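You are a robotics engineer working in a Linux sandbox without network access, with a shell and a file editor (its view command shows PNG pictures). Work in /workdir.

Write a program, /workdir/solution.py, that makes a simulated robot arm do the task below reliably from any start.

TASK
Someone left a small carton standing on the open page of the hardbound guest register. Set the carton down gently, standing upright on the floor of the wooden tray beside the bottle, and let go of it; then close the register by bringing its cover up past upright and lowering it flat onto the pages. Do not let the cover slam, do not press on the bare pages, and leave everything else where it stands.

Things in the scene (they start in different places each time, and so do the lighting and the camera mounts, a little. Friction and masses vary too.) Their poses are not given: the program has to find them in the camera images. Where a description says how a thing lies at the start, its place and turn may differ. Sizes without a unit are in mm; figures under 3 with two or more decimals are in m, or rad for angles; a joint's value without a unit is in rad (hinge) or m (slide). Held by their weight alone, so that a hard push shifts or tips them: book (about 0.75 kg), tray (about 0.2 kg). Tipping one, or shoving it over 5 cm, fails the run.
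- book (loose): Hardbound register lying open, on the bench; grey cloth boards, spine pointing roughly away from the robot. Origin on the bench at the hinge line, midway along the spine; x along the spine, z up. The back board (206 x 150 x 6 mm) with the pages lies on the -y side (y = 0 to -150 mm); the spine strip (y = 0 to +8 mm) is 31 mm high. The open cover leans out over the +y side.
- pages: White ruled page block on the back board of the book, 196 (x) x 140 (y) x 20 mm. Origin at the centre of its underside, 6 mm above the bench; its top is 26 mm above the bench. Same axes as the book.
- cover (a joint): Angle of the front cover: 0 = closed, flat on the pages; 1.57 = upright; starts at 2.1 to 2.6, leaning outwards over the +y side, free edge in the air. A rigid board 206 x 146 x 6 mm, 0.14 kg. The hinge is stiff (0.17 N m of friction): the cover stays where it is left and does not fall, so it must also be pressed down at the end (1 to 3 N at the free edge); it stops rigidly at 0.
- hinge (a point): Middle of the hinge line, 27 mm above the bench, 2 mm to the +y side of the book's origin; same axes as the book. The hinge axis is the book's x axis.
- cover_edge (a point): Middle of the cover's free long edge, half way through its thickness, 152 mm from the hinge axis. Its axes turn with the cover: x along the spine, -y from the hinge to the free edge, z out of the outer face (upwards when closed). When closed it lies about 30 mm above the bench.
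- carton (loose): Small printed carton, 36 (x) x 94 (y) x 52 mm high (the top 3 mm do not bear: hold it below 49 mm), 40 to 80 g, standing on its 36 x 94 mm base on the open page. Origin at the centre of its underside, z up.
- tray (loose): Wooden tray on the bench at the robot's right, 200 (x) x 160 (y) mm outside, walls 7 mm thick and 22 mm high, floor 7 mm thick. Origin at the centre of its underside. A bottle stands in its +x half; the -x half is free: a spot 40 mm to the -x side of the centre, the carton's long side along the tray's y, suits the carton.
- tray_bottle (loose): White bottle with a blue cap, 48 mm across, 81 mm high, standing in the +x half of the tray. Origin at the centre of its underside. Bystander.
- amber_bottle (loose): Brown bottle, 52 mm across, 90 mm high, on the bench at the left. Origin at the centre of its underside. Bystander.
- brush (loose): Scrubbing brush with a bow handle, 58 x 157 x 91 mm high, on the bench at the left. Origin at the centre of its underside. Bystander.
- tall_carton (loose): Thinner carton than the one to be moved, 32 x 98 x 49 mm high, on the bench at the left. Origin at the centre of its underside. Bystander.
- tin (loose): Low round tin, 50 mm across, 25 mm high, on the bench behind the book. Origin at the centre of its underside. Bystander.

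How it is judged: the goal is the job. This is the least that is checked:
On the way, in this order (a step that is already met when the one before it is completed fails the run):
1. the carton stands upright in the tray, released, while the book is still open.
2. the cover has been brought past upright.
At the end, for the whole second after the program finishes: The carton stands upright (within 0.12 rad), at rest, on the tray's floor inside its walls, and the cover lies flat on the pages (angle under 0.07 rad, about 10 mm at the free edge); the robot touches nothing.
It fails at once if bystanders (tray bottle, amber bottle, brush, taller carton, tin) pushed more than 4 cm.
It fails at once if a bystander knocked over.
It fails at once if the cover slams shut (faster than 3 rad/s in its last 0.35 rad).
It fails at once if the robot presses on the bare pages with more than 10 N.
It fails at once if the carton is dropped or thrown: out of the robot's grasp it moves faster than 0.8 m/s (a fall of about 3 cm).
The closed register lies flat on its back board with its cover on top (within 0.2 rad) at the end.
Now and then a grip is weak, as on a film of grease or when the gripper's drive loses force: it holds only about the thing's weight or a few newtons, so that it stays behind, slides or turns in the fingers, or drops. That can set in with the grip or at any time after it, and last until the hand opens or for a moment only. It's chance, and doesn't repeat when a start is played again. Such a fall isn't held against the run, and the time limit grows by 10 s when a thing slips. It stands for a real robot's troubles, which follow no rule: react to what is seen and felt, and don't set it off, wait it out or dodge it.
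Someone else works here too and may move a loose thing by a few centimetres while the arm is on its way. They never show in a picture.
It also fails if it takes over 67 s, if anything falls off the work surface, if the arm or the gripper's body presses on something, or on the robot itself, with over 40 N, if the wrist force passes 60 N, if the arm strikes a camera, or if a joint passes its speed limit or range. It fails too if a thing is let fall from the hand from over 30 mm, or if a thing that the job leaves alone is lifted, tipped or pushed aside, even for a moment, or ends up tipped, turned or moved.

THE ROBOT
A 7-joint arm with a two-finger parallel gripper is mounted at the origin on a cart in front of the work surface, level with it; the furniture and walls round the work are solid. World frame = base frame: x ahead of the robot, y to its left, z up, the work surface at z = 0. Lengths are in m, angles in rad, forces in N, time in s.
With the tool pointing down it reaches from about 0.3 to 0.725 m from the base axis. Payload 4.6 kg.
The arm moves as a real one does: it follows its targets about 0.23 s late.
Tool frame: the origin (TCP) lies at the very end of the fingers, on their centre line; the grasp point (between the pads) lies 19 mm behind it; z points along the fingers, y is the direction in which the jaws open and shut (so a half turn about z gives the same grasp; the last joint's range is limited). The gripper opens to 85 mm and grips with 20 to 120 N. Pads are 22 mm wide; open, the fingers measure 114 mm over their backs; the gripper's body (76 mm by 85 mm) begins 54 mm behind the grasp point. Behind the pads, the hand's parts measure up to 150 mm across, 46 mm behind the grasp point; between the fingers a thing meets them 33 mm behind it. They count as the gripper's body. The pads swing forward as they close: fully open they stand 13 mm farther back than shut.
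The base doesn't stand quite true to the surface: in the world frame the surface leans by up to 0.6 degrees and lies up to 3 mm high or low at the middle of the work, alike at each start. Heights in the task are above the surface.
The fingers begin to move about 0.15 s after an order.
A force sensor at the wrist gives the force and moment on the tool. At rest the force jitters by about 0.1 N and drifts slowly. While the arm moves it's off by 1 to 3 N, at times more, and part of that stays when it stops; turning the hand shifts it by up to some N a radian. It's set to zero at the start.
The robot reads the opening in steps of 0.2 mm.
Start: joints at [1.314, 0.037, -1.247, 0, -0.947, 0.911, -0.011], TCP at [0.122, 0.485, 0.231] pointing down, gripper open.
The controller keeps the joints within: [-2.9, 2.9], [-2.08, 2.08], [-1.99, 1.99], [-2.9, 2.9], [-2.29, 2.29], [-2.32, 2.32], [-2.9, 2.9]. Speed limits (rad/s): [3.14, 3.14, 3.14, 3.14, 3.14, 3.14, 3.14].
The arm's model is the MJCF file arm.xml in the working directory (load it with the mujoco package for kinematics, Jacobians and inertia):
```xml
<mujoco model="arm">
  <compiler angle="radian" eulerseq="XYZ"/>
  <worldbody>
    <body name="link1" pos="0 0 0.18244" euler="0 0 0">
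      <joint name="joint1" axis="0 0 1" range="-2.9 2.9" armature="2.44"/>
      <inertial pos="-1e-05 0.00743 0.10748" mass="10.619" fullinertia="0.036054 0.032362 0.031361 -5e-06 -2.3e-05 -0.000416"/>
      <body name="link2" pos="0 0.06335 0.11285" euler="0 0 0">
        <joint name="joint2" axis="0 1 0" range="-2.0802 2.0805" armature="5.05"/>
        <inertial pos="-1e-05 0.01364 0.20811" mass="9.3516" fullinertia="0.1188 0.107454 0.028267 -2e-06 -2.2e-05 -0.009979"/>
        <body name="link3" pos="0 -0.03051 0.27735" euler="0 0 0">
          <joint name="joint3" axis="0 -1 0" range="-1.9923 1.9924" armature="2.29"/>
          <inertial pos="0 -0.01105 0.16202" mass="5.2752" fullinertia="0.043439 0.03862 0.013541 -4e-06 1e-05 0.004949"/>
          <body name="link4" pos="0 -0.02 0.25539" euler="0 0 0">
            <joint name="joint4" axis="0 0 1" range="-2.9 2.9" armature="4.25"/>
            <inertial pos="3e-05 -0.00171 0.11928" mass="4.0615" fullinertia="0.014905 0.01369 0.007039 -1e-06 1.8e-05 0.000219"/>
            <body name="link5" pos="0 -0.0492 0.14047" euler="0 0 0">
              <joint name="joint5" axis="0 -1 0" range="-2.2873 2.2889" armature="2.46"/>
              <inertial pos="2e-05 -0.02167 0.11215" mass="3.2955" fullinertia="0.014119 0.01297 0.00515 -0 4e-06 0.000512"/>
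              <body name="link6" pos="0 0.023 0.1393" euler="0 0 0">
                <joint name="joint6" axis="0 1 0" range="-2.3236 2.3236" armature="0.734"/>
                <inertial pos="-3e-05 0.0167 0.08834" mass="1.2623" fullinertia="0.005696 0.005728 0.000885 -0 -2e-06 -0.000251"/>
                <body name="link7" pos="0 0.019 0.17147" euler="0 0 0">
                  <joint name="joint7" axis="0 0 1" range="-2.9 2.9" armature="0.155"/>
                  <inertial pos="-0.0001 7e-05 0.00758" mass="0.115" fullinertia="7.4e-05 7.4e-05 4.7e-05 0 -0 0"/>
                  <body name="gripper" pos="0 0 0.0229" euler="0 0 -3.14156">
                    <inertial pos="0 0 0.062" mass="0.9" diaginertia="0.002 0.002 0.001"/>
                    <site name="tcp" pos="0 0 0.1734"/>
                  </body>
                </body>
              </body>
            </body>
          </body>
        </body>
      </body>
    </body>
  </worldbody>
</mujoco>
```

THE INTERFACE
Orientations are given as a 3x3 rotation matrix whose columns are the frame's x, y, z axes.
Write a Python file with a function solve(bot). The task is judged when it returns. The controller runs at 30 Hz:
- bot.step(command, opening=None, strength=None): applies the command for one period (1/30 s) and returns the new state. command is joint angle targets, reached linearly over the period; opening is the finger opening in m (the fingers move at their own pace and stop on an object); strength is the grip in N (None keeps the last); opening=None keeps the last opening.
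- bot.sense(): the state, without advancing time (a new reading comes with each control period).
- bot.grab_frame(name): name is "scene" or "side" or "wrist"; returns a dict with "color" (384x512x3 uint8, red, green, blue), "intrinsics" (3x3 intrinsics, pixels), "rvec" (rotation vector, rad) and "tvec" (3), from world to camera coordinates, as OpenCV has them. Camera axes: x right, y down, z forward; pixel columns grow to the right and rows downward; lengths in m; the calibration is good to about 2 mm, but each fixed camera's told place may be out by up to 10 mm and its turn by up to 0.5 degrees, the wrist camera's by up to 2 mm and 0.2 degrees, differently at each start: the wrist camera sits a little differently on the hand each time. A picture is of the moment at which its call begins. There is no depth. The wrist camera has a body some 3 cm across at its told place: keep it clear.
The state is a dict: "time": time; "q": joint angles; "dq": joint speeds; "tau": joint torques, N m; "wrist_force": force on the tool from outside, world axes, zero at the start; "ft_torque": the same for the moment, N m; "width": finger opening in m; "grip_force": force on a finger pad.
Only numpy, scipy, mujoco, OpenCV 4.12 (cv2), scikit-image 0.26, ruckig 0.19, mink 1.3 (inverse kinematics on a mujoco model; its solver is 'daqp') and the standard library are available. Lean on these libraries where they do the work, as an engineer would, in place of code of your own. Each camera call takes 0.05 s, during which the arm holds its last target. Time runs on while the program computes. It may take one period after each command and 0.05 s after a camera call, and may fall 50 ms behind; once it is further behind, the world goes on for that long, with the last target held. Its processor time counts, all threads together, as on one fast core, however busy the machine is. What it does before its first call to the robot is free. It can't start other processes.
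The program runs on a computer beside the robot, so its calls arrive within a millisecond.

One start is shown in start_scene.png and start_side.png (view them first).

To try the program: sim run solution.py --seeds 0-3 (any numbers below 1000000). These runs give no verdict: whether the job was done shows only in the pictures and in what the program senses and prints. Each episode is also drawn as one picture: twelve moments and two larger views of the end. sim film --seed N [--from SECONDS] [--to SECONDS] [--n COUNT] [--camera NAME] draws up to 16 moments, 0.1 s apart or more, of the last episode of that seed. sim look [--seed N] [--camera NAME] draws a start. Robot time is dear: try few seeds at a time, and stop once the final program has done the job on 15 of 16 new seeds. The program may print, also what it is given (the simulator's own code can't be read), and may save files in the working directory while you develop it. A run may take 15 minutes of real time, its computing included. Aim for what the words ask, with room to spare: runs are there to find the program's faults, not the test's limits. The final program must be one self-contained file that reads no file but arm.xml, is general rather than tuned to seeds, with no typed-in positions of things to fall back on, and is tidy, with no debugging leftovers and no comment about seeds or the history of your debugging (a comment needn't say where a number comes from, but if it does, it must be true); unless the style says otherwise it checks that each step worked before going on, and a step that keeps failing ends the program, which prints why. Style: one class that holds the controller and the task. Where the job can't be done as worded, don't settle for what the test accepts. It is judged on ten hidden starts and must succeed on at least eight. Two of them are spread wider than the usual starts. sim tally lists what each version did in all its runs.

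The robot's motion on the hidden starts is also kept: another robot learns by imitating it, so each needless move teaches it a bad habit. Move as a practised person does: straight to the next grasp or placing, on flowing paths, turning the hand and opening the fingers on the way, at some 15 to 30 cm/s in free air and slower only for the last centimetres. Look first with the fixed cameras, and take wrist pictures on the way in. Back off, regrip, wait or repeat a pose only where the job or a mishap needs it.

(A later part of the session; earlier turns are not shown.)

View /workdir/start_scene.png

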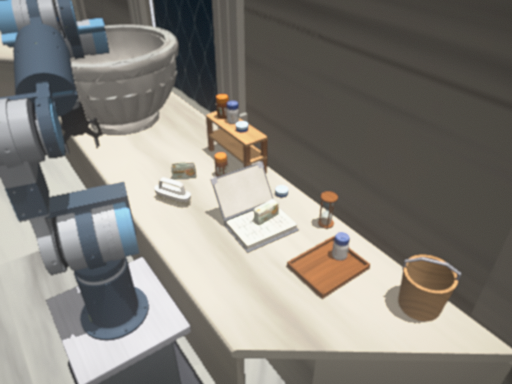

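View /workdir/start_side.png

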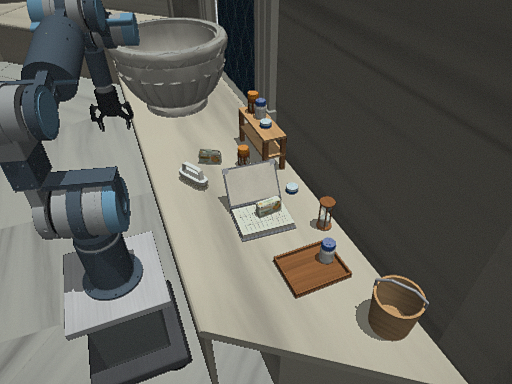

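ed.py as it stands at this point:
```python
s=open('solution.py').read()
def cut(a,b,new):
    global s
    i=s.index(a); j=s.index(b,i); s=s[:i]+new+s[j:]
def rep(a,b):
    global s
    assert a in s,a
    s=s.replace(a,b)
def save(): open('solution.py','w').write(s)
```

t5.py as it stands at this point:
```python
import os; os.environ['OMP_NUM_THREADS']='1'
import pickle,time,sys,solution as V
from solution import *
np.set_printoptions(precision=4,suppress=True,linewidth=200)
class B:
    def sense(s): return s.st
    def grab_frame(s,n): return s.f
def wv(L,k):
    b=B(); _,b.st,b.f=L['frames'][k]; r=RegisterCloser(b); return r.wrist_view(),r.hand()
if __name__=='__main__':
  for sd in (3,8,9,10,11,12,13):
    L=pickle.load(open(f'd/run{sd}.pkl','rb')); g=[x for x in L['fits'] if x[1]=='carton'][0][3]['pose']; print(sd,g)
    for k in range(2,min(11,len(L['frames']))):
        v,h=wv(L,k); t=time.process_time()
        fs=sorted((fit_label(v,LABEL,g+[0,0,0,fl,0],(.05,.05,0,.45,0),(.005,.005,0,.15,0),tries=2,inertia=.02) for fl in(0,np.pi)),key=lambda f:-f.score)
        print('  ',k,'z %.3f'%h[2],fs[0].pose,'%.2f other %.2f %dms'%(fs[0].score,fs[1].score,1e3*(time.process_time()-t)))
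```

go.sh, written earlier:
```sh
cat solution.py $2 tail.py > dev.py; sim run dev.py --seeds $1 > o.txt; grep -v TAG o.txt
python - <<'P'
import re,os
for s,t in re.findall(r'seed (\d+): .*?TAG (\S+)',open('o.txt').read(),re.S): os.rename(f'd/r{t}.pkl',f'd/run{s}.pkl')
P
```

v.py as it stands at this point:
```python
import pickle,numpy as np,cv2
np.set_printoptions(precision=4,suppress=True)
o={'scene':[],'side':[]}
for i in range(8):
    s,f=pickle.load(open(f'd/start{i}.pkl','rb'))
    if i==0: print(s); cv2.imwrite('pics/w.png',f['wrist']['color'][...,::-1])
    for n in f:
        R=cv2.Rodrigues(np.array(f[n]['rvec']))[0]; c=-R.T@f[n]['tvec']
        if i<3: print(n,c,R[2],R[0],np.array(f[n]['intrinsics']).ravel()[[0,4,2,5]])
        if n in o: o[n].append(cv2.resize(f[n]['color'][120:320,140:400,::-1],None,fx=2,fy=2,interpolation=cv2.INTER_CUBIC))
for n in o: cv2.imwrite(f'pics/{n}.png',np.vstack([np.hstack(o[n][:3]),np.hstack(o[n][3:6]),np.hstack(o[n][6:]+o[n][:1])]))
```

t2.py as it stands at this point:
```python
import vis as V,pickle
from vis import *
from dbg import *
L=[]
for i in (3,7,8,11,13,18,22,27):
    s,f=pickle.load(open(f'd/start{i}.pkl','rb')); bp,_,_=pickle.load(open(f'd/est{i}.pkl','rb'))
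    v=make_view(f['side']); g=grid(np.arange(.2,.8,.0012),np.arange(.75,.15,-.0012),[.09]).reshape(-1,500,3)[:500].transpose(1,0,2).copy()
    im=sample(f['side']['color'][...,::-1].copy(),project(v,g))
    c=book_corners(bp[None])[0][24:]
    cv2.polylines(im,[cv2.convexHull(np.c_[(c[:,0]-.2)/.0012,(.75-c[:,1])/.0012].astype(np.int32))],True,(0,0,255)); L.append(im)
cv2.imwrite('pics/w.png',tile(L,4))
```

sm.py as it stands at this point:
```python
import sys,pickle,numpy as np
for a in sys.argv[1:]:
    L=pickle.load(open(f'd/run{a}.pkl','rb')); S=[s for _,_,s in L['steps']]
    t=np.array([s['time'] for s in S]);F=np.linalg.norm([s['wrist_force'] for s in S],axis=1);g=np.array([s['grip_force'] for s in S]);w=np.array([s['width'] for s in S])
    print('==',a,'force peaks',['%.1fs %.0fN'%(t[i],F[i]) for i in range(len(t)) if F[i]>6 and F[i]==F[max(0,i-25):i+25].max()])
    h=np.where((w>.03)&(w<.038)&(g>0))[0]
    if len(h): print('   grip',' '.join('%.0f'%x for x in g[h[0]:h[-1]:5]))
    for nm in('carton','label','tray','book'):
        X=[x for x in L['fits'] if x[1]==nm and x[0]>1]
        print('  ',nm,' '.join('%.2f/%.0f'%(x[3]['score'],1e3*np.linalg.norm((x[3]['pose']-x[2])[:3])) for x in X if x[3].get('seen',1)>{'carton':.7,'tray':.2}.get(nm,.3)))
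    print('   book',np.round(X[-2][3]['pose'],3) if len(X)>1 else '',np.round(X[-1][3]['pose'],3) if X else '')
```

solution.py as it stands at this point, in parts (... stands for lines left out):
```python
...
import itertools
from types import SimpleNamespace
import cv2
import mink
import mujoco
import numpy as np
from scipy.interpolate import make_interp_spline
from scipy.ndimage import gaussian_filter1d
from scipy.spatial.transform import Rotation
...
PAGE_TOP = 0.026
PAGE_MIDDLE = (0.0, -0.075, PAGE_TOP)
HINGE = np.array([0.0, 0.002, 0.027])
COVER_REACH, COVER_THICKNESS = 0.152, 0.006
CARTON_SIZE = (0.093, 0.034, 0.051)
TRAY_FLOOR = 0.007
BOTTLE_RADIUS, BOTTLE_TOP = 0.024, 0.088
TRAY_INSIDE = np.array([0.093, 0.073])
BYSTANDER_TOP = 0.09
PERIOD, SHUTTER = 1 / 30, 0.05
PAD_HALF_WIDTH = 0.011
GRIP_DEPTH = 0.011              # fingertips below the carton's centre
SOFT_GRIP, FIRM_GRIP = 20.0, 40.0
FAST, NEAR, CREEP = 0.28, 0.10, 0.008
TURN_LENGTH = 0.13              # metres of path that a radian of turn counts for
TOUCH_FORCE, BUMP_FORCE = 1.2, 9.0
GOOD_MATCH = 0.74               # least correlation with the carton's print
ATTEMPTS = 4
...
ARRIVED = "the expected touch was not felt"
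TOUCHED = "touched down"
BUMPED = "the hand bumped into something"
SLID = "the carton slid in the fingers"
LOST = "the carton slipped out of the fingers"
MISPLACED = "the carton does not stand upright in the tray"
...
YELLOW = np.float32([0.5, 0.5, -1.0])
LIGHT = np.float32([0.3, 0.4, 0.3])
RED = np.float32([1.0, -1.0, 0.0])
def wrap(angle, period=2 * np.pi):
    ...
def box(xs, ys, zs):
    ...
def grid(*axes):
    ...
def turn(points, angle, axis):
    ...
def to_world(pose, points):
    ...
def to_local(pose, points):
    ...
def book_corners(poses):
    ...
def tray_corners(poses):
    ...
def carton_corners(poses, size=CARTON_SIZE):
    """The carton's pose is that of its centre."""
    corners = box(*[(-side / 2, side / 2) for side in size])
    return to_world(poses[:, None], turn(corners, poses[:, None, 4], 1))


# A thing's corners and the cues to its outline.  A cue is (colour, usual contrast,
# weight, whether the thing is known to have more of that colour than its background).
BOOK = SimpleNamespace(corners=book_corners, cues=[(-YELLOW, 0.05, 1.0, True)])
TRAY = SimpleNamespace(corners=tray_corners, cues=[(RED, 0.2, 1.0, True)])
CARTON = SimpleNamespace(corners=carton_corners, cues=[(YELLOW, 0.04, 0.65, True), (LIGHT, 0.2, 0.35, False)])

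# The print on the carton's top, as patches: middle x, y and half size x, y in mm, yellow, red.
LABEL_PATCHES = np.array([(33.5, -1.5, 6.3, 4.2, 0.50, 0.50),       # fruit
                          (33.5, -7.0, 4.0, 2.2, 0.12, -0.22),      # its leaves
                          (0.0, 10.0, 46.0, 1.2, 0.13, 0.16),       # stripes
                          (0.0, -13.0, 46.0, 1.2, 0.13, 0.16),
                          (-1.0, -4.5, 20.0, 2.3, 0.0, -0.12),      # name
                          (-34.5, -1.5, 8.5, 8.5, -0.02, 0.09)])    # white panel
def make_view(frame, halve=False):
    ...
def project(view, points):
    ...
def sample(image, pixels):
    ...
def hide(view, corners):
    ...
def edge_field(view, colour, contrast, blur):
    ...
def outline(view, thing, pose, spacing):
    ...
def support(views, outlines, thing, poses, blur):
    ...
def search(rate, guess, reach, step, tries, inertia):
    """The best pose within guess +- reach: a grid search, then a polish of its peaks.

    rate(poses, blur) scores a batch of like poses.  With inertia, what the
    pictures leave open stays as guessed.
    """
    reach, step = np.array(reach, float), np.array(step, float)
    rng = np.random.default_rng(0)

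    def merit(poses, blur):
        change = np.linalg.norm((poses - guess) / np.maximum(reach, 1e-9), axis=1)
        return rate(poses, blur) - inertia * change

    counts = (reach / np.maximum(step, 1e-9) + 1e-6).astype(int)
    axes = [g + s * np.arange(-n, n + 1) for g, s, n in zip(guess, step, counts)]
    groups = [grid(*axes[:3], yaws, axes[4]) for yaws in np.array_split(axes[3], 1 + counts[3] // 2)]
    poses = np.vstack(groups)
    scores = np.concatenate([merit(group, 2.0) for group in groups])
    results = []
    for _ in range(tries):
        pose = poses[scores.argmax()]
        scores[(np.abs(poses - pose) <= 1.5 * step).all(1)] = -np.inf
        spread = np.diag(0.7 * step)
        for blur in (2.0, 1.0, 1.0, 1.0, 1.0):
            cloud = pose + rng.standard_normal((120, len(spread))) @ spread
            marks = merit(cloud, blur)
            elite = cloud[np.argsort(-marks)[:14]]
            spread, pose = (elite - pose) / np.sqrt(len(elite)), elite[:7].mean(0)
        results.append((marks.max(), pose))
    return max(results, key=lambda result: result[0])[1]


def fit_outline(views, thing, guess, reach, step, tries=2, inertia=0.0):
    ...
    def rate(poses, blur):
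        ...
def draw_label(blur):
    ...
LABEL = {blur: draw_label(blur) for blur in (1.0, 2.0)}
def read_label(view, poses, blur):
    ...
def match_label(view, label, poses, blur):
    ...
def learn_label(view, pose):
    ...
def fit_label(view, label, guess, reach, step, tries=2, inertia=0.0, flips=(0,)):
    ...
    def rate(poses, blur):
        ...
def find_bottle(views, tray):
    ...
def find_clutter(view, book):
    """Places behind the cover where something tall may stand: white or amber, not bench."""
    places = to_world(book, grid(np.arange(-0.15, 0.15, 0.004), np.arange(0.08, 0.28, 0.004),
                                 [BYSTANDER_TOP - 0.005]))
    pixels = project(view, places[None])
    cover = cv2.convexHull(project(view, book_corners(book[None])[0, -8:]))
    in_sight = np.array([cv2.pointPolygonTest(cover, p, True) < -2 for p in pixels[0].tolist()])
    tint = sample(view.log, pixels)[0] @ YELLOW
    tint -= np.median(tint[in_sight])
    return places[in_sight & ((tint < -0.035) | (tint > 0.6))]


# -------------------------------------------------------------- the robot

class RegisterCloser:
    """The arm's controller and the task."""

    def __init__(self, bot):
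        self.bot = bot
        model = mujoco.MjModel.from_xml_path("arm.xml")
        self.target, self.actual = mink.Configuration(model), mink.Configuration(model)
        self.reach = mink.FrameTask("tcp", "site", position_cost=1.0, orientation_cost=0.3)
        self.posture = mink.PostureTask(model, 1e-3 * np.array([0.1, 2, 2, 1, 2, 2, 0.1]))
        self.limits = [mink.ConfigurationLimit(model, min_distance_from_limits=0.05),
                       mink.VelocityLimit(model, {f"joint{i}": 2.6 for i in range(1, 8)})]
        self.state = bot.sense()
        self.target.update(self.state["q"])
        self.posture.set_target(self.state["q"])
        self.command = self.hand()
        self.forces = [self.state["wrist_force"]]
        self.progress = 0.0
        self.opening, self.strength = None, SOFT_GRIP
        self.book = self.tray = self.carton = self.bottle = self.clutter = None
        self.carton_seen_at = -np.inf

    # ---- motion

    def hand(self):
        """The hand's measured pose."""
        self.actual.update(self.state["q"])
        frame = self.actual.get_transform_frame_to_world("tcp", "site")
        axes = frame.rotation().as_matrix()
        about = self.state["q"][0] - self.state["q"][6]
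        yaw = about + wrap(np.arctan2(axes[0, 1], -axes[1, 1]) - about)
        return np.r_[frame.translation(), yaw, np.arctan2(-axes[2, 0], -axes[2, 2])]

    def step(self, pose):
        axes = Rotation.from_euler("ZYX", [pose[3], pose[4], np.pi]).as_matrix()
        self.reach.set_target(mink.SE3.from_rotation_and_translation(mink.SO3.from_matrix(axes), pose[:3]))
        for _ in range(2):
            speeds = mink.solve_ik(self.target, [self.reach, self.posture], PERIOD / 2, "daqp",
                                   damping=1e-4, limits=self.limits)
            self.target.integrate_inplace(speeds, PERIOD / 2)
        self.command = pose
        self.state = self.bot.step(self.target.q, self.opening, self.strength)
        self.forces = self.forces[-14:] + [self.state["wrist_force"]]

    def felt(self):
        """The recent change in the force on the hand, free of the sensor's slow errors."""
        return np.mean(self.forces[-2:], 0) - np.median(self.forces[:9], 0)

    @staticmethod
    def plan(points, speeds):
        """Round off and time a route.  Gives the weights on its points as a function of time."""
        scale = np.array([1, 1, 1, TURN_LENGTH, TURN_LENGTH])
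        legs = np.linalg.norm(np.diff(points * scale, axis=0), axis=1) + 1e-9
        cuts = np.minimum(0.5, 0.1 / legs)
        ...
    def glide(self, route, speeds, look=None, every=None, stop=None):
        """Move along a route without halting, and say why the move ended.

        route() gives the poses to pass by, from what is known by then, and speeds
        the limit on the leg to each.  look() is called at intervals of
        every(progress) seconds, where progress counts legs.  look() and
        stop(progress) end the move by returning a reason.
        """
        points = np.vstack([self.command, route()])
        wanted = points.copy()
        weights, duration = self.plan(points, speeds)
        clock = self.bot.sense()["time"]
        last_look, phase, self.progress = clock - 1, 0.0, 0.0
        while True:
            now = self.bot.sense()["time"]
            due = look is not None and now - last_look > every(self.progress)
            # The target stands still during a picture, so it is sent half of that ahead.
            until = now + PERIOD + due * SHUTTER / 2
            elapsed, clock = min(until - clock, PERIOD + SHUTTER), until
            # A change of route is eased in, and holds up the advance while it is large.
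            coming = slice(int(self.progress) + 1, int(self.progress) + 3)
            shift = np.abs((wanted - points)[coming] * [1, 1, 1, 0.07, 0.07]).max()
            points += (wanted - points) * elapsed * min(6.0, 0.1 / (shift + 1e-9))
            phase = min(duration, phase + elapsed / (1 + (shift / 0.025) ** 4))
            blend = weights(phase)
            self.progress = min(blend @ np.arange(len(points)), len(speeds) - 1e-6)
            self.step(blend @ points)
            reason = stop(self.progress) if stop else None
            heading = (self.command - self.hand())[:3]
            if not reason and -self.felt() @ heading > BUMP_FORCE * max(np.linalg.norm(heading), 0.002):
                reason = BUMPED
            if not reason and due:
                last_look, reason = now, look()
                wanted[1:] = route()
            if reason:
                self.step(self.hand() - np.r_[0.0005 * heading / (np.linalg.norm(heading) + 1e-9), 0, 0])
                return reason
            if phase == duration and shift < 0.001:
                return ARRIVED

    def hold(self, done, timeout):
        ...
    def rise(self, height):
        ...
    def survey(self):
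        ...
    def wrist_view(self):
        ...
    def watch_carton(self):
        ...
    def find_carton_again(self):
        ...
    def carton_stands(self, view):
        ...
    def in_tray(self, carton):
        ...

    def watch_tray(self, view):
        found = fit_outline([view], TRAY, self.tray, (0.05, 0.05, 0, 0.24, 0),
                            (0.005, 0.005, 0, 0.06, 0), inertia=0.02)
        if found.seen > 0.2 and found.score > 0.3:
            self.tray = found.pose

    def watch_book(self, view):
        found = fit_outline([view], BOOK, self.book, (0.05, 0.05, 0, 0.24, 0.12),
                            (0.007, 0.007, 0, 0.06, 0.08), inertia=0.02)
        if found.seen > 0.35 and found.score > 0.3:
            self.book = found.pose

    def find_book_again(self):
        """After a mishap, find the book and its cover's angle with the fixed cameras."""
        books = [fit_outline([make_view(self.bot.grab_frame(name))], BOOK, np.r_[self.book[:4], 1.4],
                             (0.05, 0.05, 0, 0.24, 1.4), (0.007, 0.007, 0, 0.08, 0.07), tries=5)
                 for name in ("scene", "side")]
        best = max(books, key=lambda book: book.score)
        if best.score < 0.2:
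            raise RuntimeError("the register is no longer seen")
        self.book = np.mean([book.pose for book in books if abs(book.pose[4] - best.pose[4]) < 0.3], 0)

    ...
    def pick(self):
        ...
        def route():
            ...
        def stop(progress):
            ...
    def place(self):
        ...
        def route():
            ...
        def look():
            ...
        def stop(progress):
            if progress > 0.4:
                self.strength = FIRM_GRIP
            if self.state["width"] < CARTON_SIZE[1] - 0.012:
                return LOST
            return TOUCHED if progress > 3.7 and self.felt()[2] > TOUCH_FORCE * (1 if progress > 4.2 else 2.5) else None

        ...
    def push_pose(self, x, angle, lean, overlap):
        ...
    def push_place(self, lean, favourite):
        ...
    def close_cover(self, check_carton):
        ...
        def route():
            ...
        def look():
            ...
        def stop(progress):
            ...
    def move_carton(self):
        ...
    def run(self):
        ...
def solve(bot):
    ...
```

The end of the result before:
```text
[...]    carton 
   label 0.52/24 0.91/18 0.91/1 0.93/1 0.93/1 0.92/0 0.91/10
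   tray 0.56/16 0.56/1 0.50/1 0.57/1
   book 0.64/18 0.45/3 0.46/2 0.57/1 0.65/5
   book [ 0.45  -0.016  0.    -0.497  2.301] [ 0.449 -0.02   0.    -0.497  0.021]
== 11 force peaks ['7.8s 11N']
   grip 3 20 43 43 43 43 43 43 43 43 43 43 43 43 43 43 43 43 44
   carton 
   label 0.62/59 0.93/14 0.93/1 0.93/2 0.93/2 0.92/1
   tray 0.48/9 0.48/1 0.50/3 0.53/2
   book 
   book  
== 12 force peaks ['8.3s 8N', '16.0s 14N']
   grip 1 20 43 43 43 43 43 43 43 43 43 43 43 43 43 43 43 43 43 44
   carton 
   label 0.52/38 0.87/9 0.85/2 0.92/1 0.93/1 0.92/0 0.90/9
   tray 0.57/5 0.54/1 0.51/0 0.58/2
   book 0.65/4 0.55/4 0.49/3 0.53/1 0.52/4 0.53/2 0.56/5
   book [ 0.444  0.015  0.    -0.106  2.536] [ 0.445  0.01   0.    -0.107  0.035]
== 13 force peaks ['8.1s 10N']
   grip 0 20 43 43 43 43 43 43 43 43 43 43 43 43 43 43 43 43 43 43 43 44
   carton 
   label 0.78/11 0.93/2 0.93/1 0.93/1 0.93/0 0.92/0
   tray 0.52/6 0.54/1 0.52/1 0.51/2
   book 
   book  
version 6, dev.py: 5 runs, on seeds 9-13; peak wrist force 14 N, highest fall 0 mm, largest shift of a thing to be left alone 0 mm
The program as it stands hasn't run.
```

```bash
cd /workdir; python - <<'E'
from ed import *
rep('        self.forces = [self.state["wrist_force"]]\n','        self.force_bias, self.felt = np.zeros(3), np.zeros(3)\n')
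cut('        self.state = self.bot.step(','    @staticmethod','''        before = self.state["wrist_force"]
        self.state = self.bot.step(self.target.q, self.opening, self.strength)
        # What is felt is the force less the sensor's error, which changes only slowly.
        self.felt = (before + self.state["wrist_force"]) / 2 - self.force_bias
        self.force_bias += np.clip(self.felt / 0.3, -4.0, 4.0) * PERIOD

''')
rep("self.felt()","self.felt");rep("1.2, 9.0","1.1, 8.0")
rep("    groups = [grid(*axes[:3], yaws, axes[4]) for yaws in np.array_split(axes[3], 1 + counts[3] // 2)]","""    groups = [grid(*axes[:3], yaws, angles) for yaws in np.array_split(axes[3], 1 + counts[3] // 2)
              for angles in np.array_split(axes[4], 1 + counts[4] // 3)]""")
rep("cues=[(-YELLOW, 0.05, 1.0, True)]","cues=[(BLUE, 0.05, 0.8, True), (LIGHT, 0.2, 0.2, False)]")
rep("RED = np","BLUE = np.float32([-1.0, 0.0, 1.0])\nRED = np")
cut("    def watch_book","    def find_book_again",'''    def watch_book(self, view):
        found = fit_outline([view], BOOK, self.book, (0.012, 0.012, 0, 0.05, 0.24),
                            (0.004, 0.004, 0, 0.04, 0.04), tries=1, inertia=0.02)
        if found.seen > 0.2 and found.score < 0.42:
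            found = fit_outline([view], BOOK, self.book, (0.055, 0.055, 0, 0.3, 0.1),
                                (0.006, 0.006, 0, 0.06, 0.08), inertia=0.02)
        if found.seen > 0.3 and found.score > 0.32:
            self.book = found.pose

''')
save()
E
cat > t7.py <<'E'
from t5 import *
class S:
    def __init__(s,st,f): s.st,s.f=st,f
    def sense(s): return s.st
    def grab_frame(s,n): return s.f[n]
for i in range(32):
    r=RegisterCloser(S(*pickle.load(open(f'd/start{i}.pkl','rb')))); r.survey(); b,t,c=pickle.load(open(f'd/est{i}.pkl','rb'))
    print(i,np.round((r.book-b)[[0,1,3,4]],3),np.round((r.tray-t)[[0,1,3]],3),np.round(to_local(r.book,r.carton)[:2]*1e3),'%.2f'%wrap(r.carton[3]-r.book[3],np.pi),np.round(r.bottle[:2]*1e3),len(r.clutter),'%.3f'%r.push_place(.5,0))
E
python t7.py; bash go.sh 13-21; python sm.py 13 14 15 16 17 18 19 20 21; sim tally | tail -2
```

```text
0 [-0.    -0.001 -0.002 -0.035] [-0.     0.     0.001] [-24. -71.] -1.01 [55. 14.] 84 0.000
1 [-0.    -0.001  0.002 -0.022] [ 0.  0. -0.] [  21. -102.] -0.03 [ 60. -15.] 105 0.000
2 [-0.    -0.     0.001  0.008] [-0.     0.    -0.001] [-17. -71.] -0.11 [59. -6.] 50 0.000
3 [-0.    -0.001 -0.002  0.001] [ 0.    -0.    -0.001] [-26. -90.] -0.26 [58. 15.] 665 -0.015
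4 [ 0.    -0.001  0.    -0.009] [0. 0. 0.] [ -7. -79.] 0.68 [61. 32.] 451 0.035
5 [ 0.    -0.001 -0.003  0.014] [ 0.     0.    -0.001] [ 19. -79.] -0.77 [62. 28.] 7 0.000
6 [ 0.     0.    -0.001  0.017] [-0. -0. -0.] [ 41. -84.] 1.53 [63. 23.] 0 0.000
7 [-0.    -0.     0.002 -0.003] [0.    0.    0.001] [-13. -84.] 1.05 [57. -1.] 397 0.000
8 [-0. -0.  0. -0.] [ 0.     0.    -0.002] [ 33. -82.] 0.66 [56. 22.] 1006 0.000
9 [ 0.    -0.    -0.005  0.01 ] [ 0.     0.    -0.001] [ 39. -61.] 0.36 [61. 32.] 3 0.000
10 [ 0.    -0.     0.001 -0.012] [-0.     0.     0.001] [ 20. -94.] -0.11 [60. 21.] 18 0.000
11 [-0.    -0.     0.    -0.002] [-0.     0.     0.002] [-21. -82.] -0.29 [ 56. -25.] 294 0.030
12 [-0.    -0.001  0.005 -0.031] [ 0.     0.    -0.002] [ 29. -52.] 0.36 [57. -7.] 33 0.000
13 [-0.    -0.     0.    -0.003] [-0.  0. -0.] [-32. -84.] 0.31 [58. 22.] 484 -0.065
14 [ 0.    -0.    -0.001  0.013] [-0.     0.     0.002] [  2. -62.] 0.38 [60. -9.] 0 0.000
15 [ 0.    -0.001 -0.003  0.007] [-0.     0.    -0.002] [ 20. -83.] -0.40 [ 61. -36.] 281 0.000
16 [-0.    -0.    -0.002  0.016] [0.    0.    0.002] [-25. -72.] 0.74 [60. 31.] 111 0.000
17 [-0.    -0.     0.003 -0.009] [0.    0.    0.001] [-41. -94.] 0.21 [62. 21.] 56 0.000
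18 [-0.001 -0.    -0.001 -0.104] [-0.    -0.     0.002] [ 28. -89.] 0.59 [60. 31.] 6 0.000
19 [-0.    -0.     0.011 -0.005] [ 0. -0.  0.] [ 14. -87.] 0.56 [59. 13.] 113 0.000
20 [ 0.     0.001 -0.003  0.02 ] [ 0.    -0.    -0.002] [ -4. -73.] 0.10 [ 55. -31.] 39 0.000
21 [-0.    -0.001 -0.    -0.001] [0.    0.    0.001] [-10. -84.] 1.37 [56. 23.] 76 0.000
22 [-0.    -0.    -0.004 -0.002] [0.    0.    0.002] [ -9. -76.] 1.46 [ 57. -19.] 404 0.000
23 [-0.    -0.     0.001  0.011] [-0. -0.  0.] [ -9. -71.] 1.08 [ 58. -14.] 151 0.000
24 [-0.    -0.     0.002 -0.009] [ 0.    -0.     0.002] [ -2. -56.] 0.26 [54. 21.] 0 0.000
25 [-0.    -0.    -0.003  0.01 ] [-0.    -0.    -0.001] [-42. -80.] -1.28 [ 60. -24.] 224 0.000
26 [-0.001 -0.001  0.005 -0.032] [-0.  0.  0.] [ 14. -85.] -0.75 [ 57. -21.] 90 0.000
27 [ 0.    -0.001 -0.013  0.221] [0.    0.    0.003] [ -6. -78.] 1.49 [ 61. -15.] 376 0.000
28 [ 0.     0.    -0.008  0.035] [-0.    -0.    -0.002] [-24. -47.] 0.15 [55. 31.] 20 0.000
29 [-0.    -0.     0.001 -0.006] [-0.    -0.     0.001] [-33. -86.] -0.43 [60.  9.] 64 0.000
30 [-0.    -0.     0.002  0.01 ] [-0.     0.     0.001] [ 15. -85.] -0.65 [57. -1.] 383 0.000
31 [-0.001 -0.     0.002 -0.012] [-0.     0.     0.002] [-11. -62.] 0.16 [57. -7.] 7 0.000
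seed 13: ran (18.62 s, 0.29 s of it while the program computed)
  peaks (forces smoothed over 0.04 s; joint_speed as a share of its limit): {'wrist_N': 14.45, 'joint_speed': 0.31}
  printed:
    Done: the carton stands in the tray and the register is closed.
seed 14: ran (17.85 s, 0.28 s of it while the program computed)
  peaks (forces smoothed over 0.04 s; joint_speed as a share of its limit): {'wrist_N': 14.81, 'joint_speed': 0.46}
  printed:
    Done: the carton stands in the tray and the register is closed.
seed 15: ran (17.81 s, 0.29 s of it while the program computed)
  peaks (forces smoothed over 0.04 s; joint_speed as a share of its limit): {'wrist_N': 12.46, 'joint_speed': 0.28}
  printed:
    Done: the carton stands in the tray and the register is closed.
seed 16: ran (16.67 s, 0.29 s of it while the program computed)
  peaks (forces smoothed over 0.04 s; joint_speed as a share of its limit): {'wrist_N': 11.57, 'joint_speed': 0.37}
  printed:
    Done: the carton stands in the tray and the register is closed.
seed 17: ran (18.38 s, 0.28 s of it while the program computed)
  peaks (forces smoothed over 0.04 s; joint_speed as a share of its limit): {'wrist_N': 9.66, 'joint_speed': 0.36}
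  printed:
    Done: the carton stands in the tray and the register is closed.
seed 18: ran (17.46 s, 0.28 s of it while the program computed)
  peaks (forces smoothed over 0.04 s; joint_speed as a share of its limit): {'wrist_N': 11.87, 'joint_speed': 0.31}
  printed:
    Done: the carton stands in the tray and the register is closed.
seed 19: ran (17.13 s, 0.32 s of it while the program computed)
  peaks (forces smoothed over 0.04 s; joint_speed as a share of its limit): {'wrist_N': 12.5, 'joint_speed': 0.29}
  printed:
    Done: the carton stands in the tray and the register is closed.
seed 20: ran (17.89 s, 0.33 s of it while the program computed)
  peaks (forces smoothed over 0.04 s; joint_speed as a share of its limit): {'wrist_N': 11.26, 'joint_speed': 0.37}
  printed:
    Done: the carton stands in the tray and the register is closed.
seed 21: stopped at 10.81 s: the arm or the gripper's body pressed on something with over 40 N (arm wrist1 on wall_front_right_1_c0) (10.81 s, 0.28 s of it while the program computed)
  peaks (forces smoothed over 0.04 s; joint_speed as a share of its limit): {'wrist_N': 8.71, 'joint_speed': 0.51}
  printed:
seed 13 drawn, picture: /workdir/pics/film_60_13.png
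seed 14 drawn, picture: /workdir/pics/film_60_14.png
seed 15 drawn, picture: /workdir/pics/film_60_15.png
seed 16 drawn, picture: /workdir/pics/film_60_16.png
seed 17 drawn, picture: /workdir/pics/film_60_17.png
seed 18 drawn, picture: /workdir/pics/film_60_18.png
seed 19 drawn, picture: /workdir/pics/film_60_19.png
seed 20 drawn, picture: /workdir/pics/film_60_20.png
seed 21 drawn, picture: /workdir/pics/film_60_21.png
9 run
== 13 force peaks ['8.2s 10N', '16.5s 15N']
   grip 0 20 43 43 43 43 43 43 43 43 43 43 43 43 43 43 43 43 43 43 43 44
   carton 
   label 0.75/11 0.93/2 0.93/1 0.93/1 0.93/0 0.92/0 0.92/16
   tray 0.53/6 0.53/2 0.53/1 0.50/1
   book 0.55/6 0.40/1 0.40/1 0.43/2 0.52/2 0.56/0 0.63/10
   book [0.422 0.194 0.    0.259 2.539] [ 0.423  0.184  0.     0.321 -0.106]
== 14 force peaks ['8.6s 15N', '15.7s 14N']
   grip 1 20 42 42 42 42 42 42 42 42 42 42 42 42 42 42 42 44
   carton 
   label 0.33/96 0.82/5 0.92/2 0.93/1 0.92/1 0.92/0 0.91/1 0.90/16
   tray 0.54/9 0.51/1 0.45/1 0.54/2
   book 0.47/6 0.48/3 0.39/3 0.39/2 0.43/1 0.49/1 0.64/5
   book [ 0.448 -0.042  0.     0.255  2.318] [ 0.452 -0.046  0.     0.261  0.038]
== 15 force peaks ['4.9s 7N', '8.2s 13N', '15.7s 13N']
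   grip 1 20 43 43 43 43 43 43 43 43 43 43 43 43 43 43 43 44
   carton 
   label 0.53/46 0.82/6 0.83/2 0.89/3 0.92/1 0.92/1 0.82/11
   tray 0.52/7 0.43/2 0.41/2 0.46/2 0.53/2
   book 0.48/3 0.48/2 0.46/2 0.51/1 0.52/1 0.60/9
   book [0.505 0.066 0.    0.043 2.299] [0.508 0.057 0.    0.047 0.047]
== 16 force peaks ['8.1s 12N', '11.4s 8N', '14.5s 13N']
   grip 0 20 43 43 43 43 43 43 43 43 43 43 43 43 43 43 43 43 43 44
   carton 
   label 0.80/12 0.91/1 0.92/1 0.91/1 0.90/1 0.90/1 0.94/0 0.91/0 0.91/0 0.91/0 0.90/1 0.90/10
   tray 0.45/14 0.51/3 0.56/3 0.50/1 0.49/1 0.56/2
   book 0.52/4 0.40/2 0.40/2 0.48/2 0.53/0 0.57/0 0.61/3
   book [ 0.472  0.044  0.    -0.306  2.121] [ 0.475  0.044  0.    -0.311  0.038]
== 17 force peaks ['16.2s 10N']
   grip 1 20 25 25 25 25 25 25 25 25 25 24 24 24 24 24 24 24 24 24
   carton 
   label 0.57/42 0.88/8 0.88/1 0.90/1 0.90/1 0.90/0 0.82/9
   tray 0.57/8 0.52/3 0.47/1 0.39/1 0.47/1 0.55/2
   book 0.71/6 0.58/2 0.49/2 0.53/2 0.51/1 0.53/1 0.66/7
   book [0.557 0.011 0.    0.036 2.451] [0.56  0.004 0.    0.041 0.04 ]
== 18 force peaks ['8.0s 9N', '15.3s 12N']
   grip 0 20 43 43 43 43 43 43 43 43 43 43 43 43 43 43 43 43 44
   carton 
   label 0.55/35 0.93/13 0.93/1 0.93/2 0.92/1 0.92/0 0.91/16
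   tray 0.00/0 0.50/18 0.50/2 0.43/3 0.46/2 0.48/2
   book 0.53/7 0.48/3 0.44/2 0.52/2 0.58/0 0.63/5
   book [ 0.548  0.122  0.    -0.374  2.324] [ 0.548  0.117  0.    -0.367  0.032]
== 19 force peaks ['4.8s 6N', '8.3s 9N', '15.0s 12N']
   grip 0 20 43 43 43 43 43 43 43 43 43 43 43 43 43 43 43 43 44
   carton 
   label 0.41/29 0.87/12 0.90/1 0.93/2 0.93/2 0.92/1 0.89/16
   tray 0.48/11 0.45/1 0.50/3 0.49/2
   book 0.50/8 0.42/2 0.42/3 0.38/3 0.32/3 0.47/1 0.50/1 0.62/4
   book [ 0.592  0.074  0.    -0.577  2.251] [ 0.592  0.07   0.    -0.578  0.024]
== 20 force peaks ['5.1s 8N', '6.6s 8N', '8.3s 10N', '9.5s 9N', '11.4s 6N', '14.7s 8N', '15.7s 13N']
   grip 1 20 43 43 43 43 43 43 43 43 43 43 43 43 43 43 43 43
   carton 
   label 0.50/50 0.92/8 0.92/1 0.93/1 0.93/1 0.92/0 0.91/10
   tray 0.57/10 0.55/2 0.39/5 0.51/3 0.57/2
   book 0.54/6 0.50/2 0.53/2 0.46/2 0.48/1 0.48/1 0.64/6
   book [ 0.549 -0.013  0.    -0.087  2.426] [ 0.55  -0.019  0.    -0.087  0.035]
== 21 force peaks ['8.4s 9N']
   grip 0 20 42 42 42 43 43 43 43 43 43 43 43 43 43 43 43 43 43 44
   carton 
   label 0.70/7 0.85/8 0.82/2 0.87/1 0.92/0 0.92/1 0.94/0 0.93/0 0.91/0 0.92/0 0.91/0 0.83/11
   tray 0.57/9 0.58/3 0.58/2 0.46/1 0.51/1 0.58/2
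   book 0.54/7 0.44/1 0.50/0
   book [ 0.562  0.006  0.    -0.707  2.576] [ 0.562  0.006  0.    -0.707  2.555]
version 7, dev.py: 9 runs, on seeds 13-21; peak wrist force 15 N, highest fall 0 mm, largest shift of a thing to be left alone 0 mm
The program as it stands hasn't run.
```

View /workdir/pics/film_60_21.png

```bash
cd /workdir; cat > links.py <<'E'
import sys,pickle,numpy as np,mujoco
np.set_printoptions(precision=3,suppress=True,linewidth=200)
m=mujoco.MjModel.from_xml_path('arm.xml');d=mujoco.MjData(m)
for a in sys.argv[1:]:
    L=pickle.load(open(f'd/run{a}.pkl','rb')); P=[];Q=[];T=[]
    for _,_,s in L['steps']:
        d.qpos[:]=s['q'];mujoco.mj_kinematics(m,d);P.append(d.xpos.copy());Q.append(s['q']);T.append(s['time'])
    P=np.array(P);i=P[:,6,0].argmax();j=len(P)//2+P[len(P)//2:,6,1].argmax()
    print(a,'t %.1f'%T[i],'link6 at max x',P[i,6],'link5',P[i,5],'q',Q[i],'max y',P[j,6],'|q|max',np.abs(Q).max(0))
E
python links.py 8 9 10 12 13 14 15 16 17 18 19 20 21
python - <<'E'
from solution import *
import pickle
L=[]
for i in (21,27):
  s,f=pickle.load(open(f'd/start{i}.pkl','rb'))
  for n in ('side','scene'):
    v=make_view(f[n]); g=grid(.2+.002*np.arange(400),1.0-.002*np.arange(850),[.003]).reshape(400,850,3).transpose(1,0,2).copy()
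    im=sample(f[n]['color'][...,::-1].copy(),project(v,g))
    for x in range(0,400,50): cv2.line(im,(x,0),(x,850),(0,0,255)); cv2.putText(im,'%.1f'%(.2+x*.002),(x,840),0,.4,(0,255,255))
    for y in range(0,850,100): cv2.line(im,(0,y),(400,y),(0,0,255)); cv2.putText(im,'%.1f'%(1-y*.002),(0,y),0,.4,(255,0,0))
    L.append(im)
cv2.imwrite('pics/w.png',np.hstack(L))
E
```

View /workdir/pics/w.png

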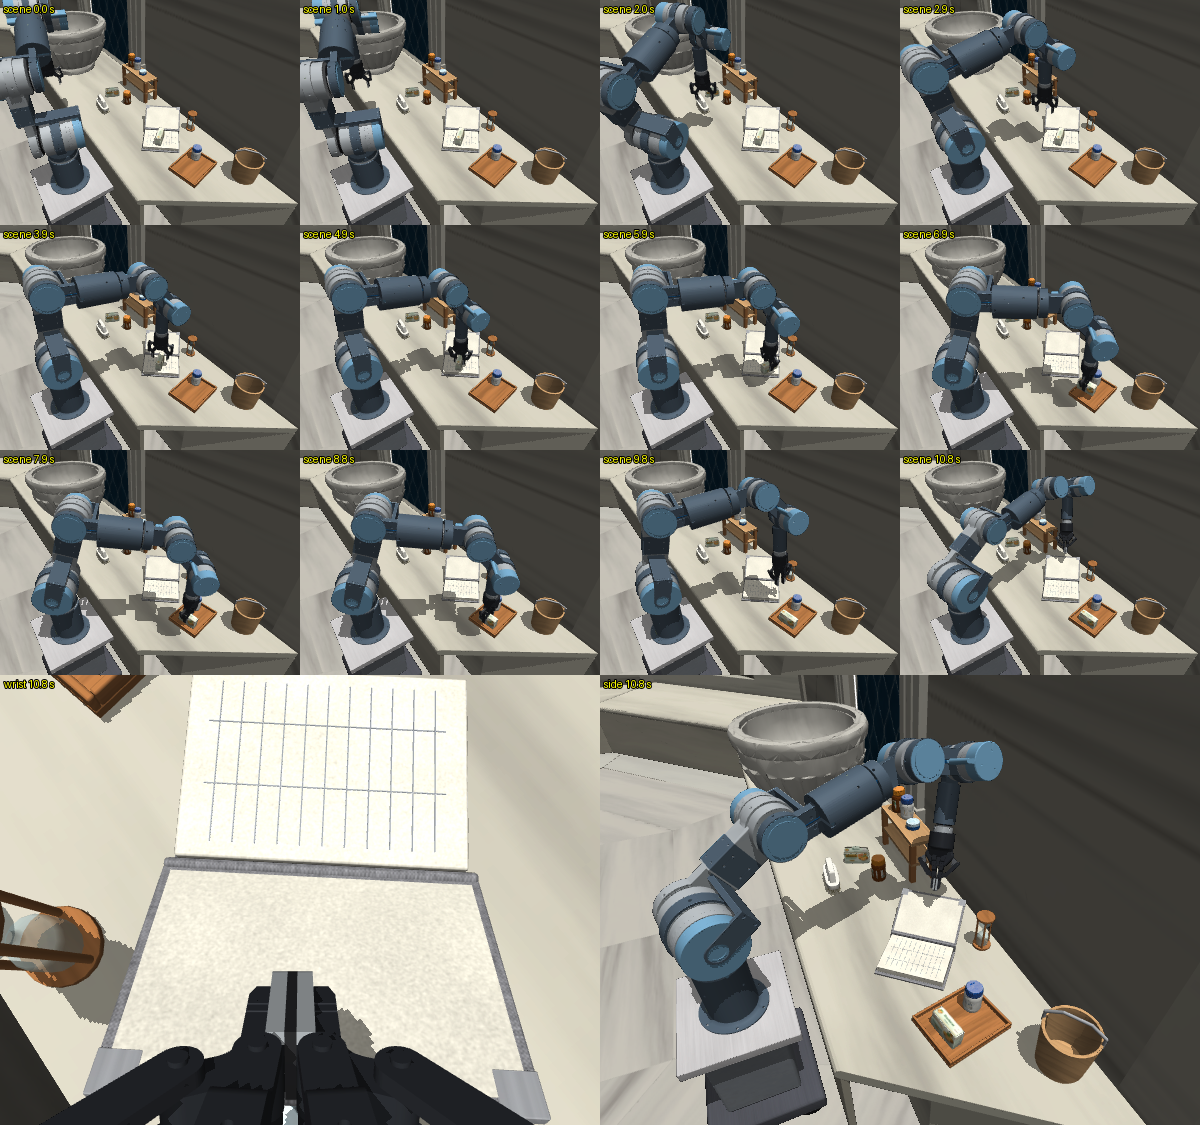

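```text
8 t 6.4 link6 at max x [ 0.457 -0.12   0.442] link5 [ 0.373 -0.124  0.556] q [-0.228 -0.016 -1.629 -0.    -0.91   0.618  1.526] max y [0.28  0.347 0.525] |q|max [1.314 0.33  1.743 0.195 1.07  0.911 2.177]
9 t 3.8 link6 at max x [ 0.509 -0.074  0.454] link5 [ 0.419 -0.086  0.562] q [-0.119  0.109 -1.485  0.    -0.866  0.682 -0.537] max y [0.44  0.162 0.521] |q|max [1.314 0.312 1.612 0.199 1.125 0.911 1.807]
10 t 8.9 link6 at max x [ 0.586 -0.31   0.424] link5 [ 0.479 -0.282  0.511] q [-0.466  0.61  -0.99  -0.    -0.651  0.892  1.08 ] max y [0.553 0.146 0.504] |q|max [1.314 0.633 1.854 0.155 1.213 0.954 2.352]
12 t 8.9 link6 at max x [ 0.581 -0.294  0.425] link5 [ 0.476 -0.269  0.515] q [-0.448  0.57  -1.036 -0.    -0.669  0.867  1.291] max y [0.492 0.34  0.433] |q|max [1.314 0.594 1.765 0.418 1.154 1.075 2.32 ]
13 t 8.8 link6 at max x [ 0.481 -0.275  0.426] link5 [ 0.391 -0.253  0.533] q [-0.496  0.254 -1.396 -0.    -0.795  0.697  1.245] max y [0.288 0.5   0.433] |q|max [1.314 0.368 1.902 0.39  1.107 1.064 2.398]
14 t 16.3 link6 at max x [ 0.472 -0.174  0.452] link5 [ 0.383 -0.168  0.561] q [-0.326  0.076 -1.522 -0.001 -0.875  0.668  0.989] max y [0.394 0.186 0.492] |q|max [1.314 0.412 1.703 0.325 1.181 0.911 2.342]
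15 t 4.0 link6 at max x [ 0.529 -0.037  0.446] link5 [ 0.439 -0.056  0.554] q [-0.044  0.164 -1.445  0.    -0.84   0.692  0.317] max y [0.505 0.313 0.49 ] |q|max [1.314 0.365 1.66  0.322 1.101 1.023 2.112]
16 t 11.0 link6 at max x [0.535 0.2   0.521] link5 [0.443 0.153 0.618] q [ 0.409  0.275 -1.175 -0.156 -0.863  0.958  2.257] max y [0.535 0.2   0.521] |q|max [1.314 0.391 1.813 0.164 1.168 0.992 2.259]
17 t 14.5 link6 at max x [0.558 0.01  0.508] link5 [0.457 0.001 0.606] q [ 0.079  0.226 -1.267 -0.203 -0.837  0.821  1.596] max y [0.556 0.316 0.453] |q|max [1.314 0.54  1.657 0.445 1.135 1.087 2.085]
18 t 11.2 link6 at max x [0.635 0.302 0.5  ] link5 [0.529 0.235 0.565] q [ 0.48   0.741 -0.682 -0.147 -0.614  1.264  2.393] max y [0.635 0.302 0.5  ] |q|max [1.314 0.741 1.579 0.159 1.065 1.288 2.394]
19 t 11.5 link6 at max x [0.703 0.218 0.502] link5 [0.582 0.162 0.547] q [ 0.33   0.885 -0.508 -0.13  -0.49   1.414  2.445] max y [0.703 0.218 0.502] |q|max [1.314 0.885 1.505 0.144 1.081 1.447 2.445]
20 t 11.2 link6 at max x [0.584 0.276 0.463] link5 [0.486 0.238 0.558] q [ 0.515  0.551 -1.001 -0.394 -0.751  1.093  2.114] max y [0.584 0.276 0.46 ] |q|max [1.314 0.554 1.573 0.403 1.124 1.118 2.121]
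21 t 10.8 link6 at max x [0.736 0.184 0.492] link5 [0.606 0.147 0.534] q [ 0.291  1.038 -0.328 -0.357 -0.481  1.69   2.367] max y [0.736 0.184 0.492] |q|max [1.314 1.038 1.576 0.357 1.132 1.69  2.367]
```

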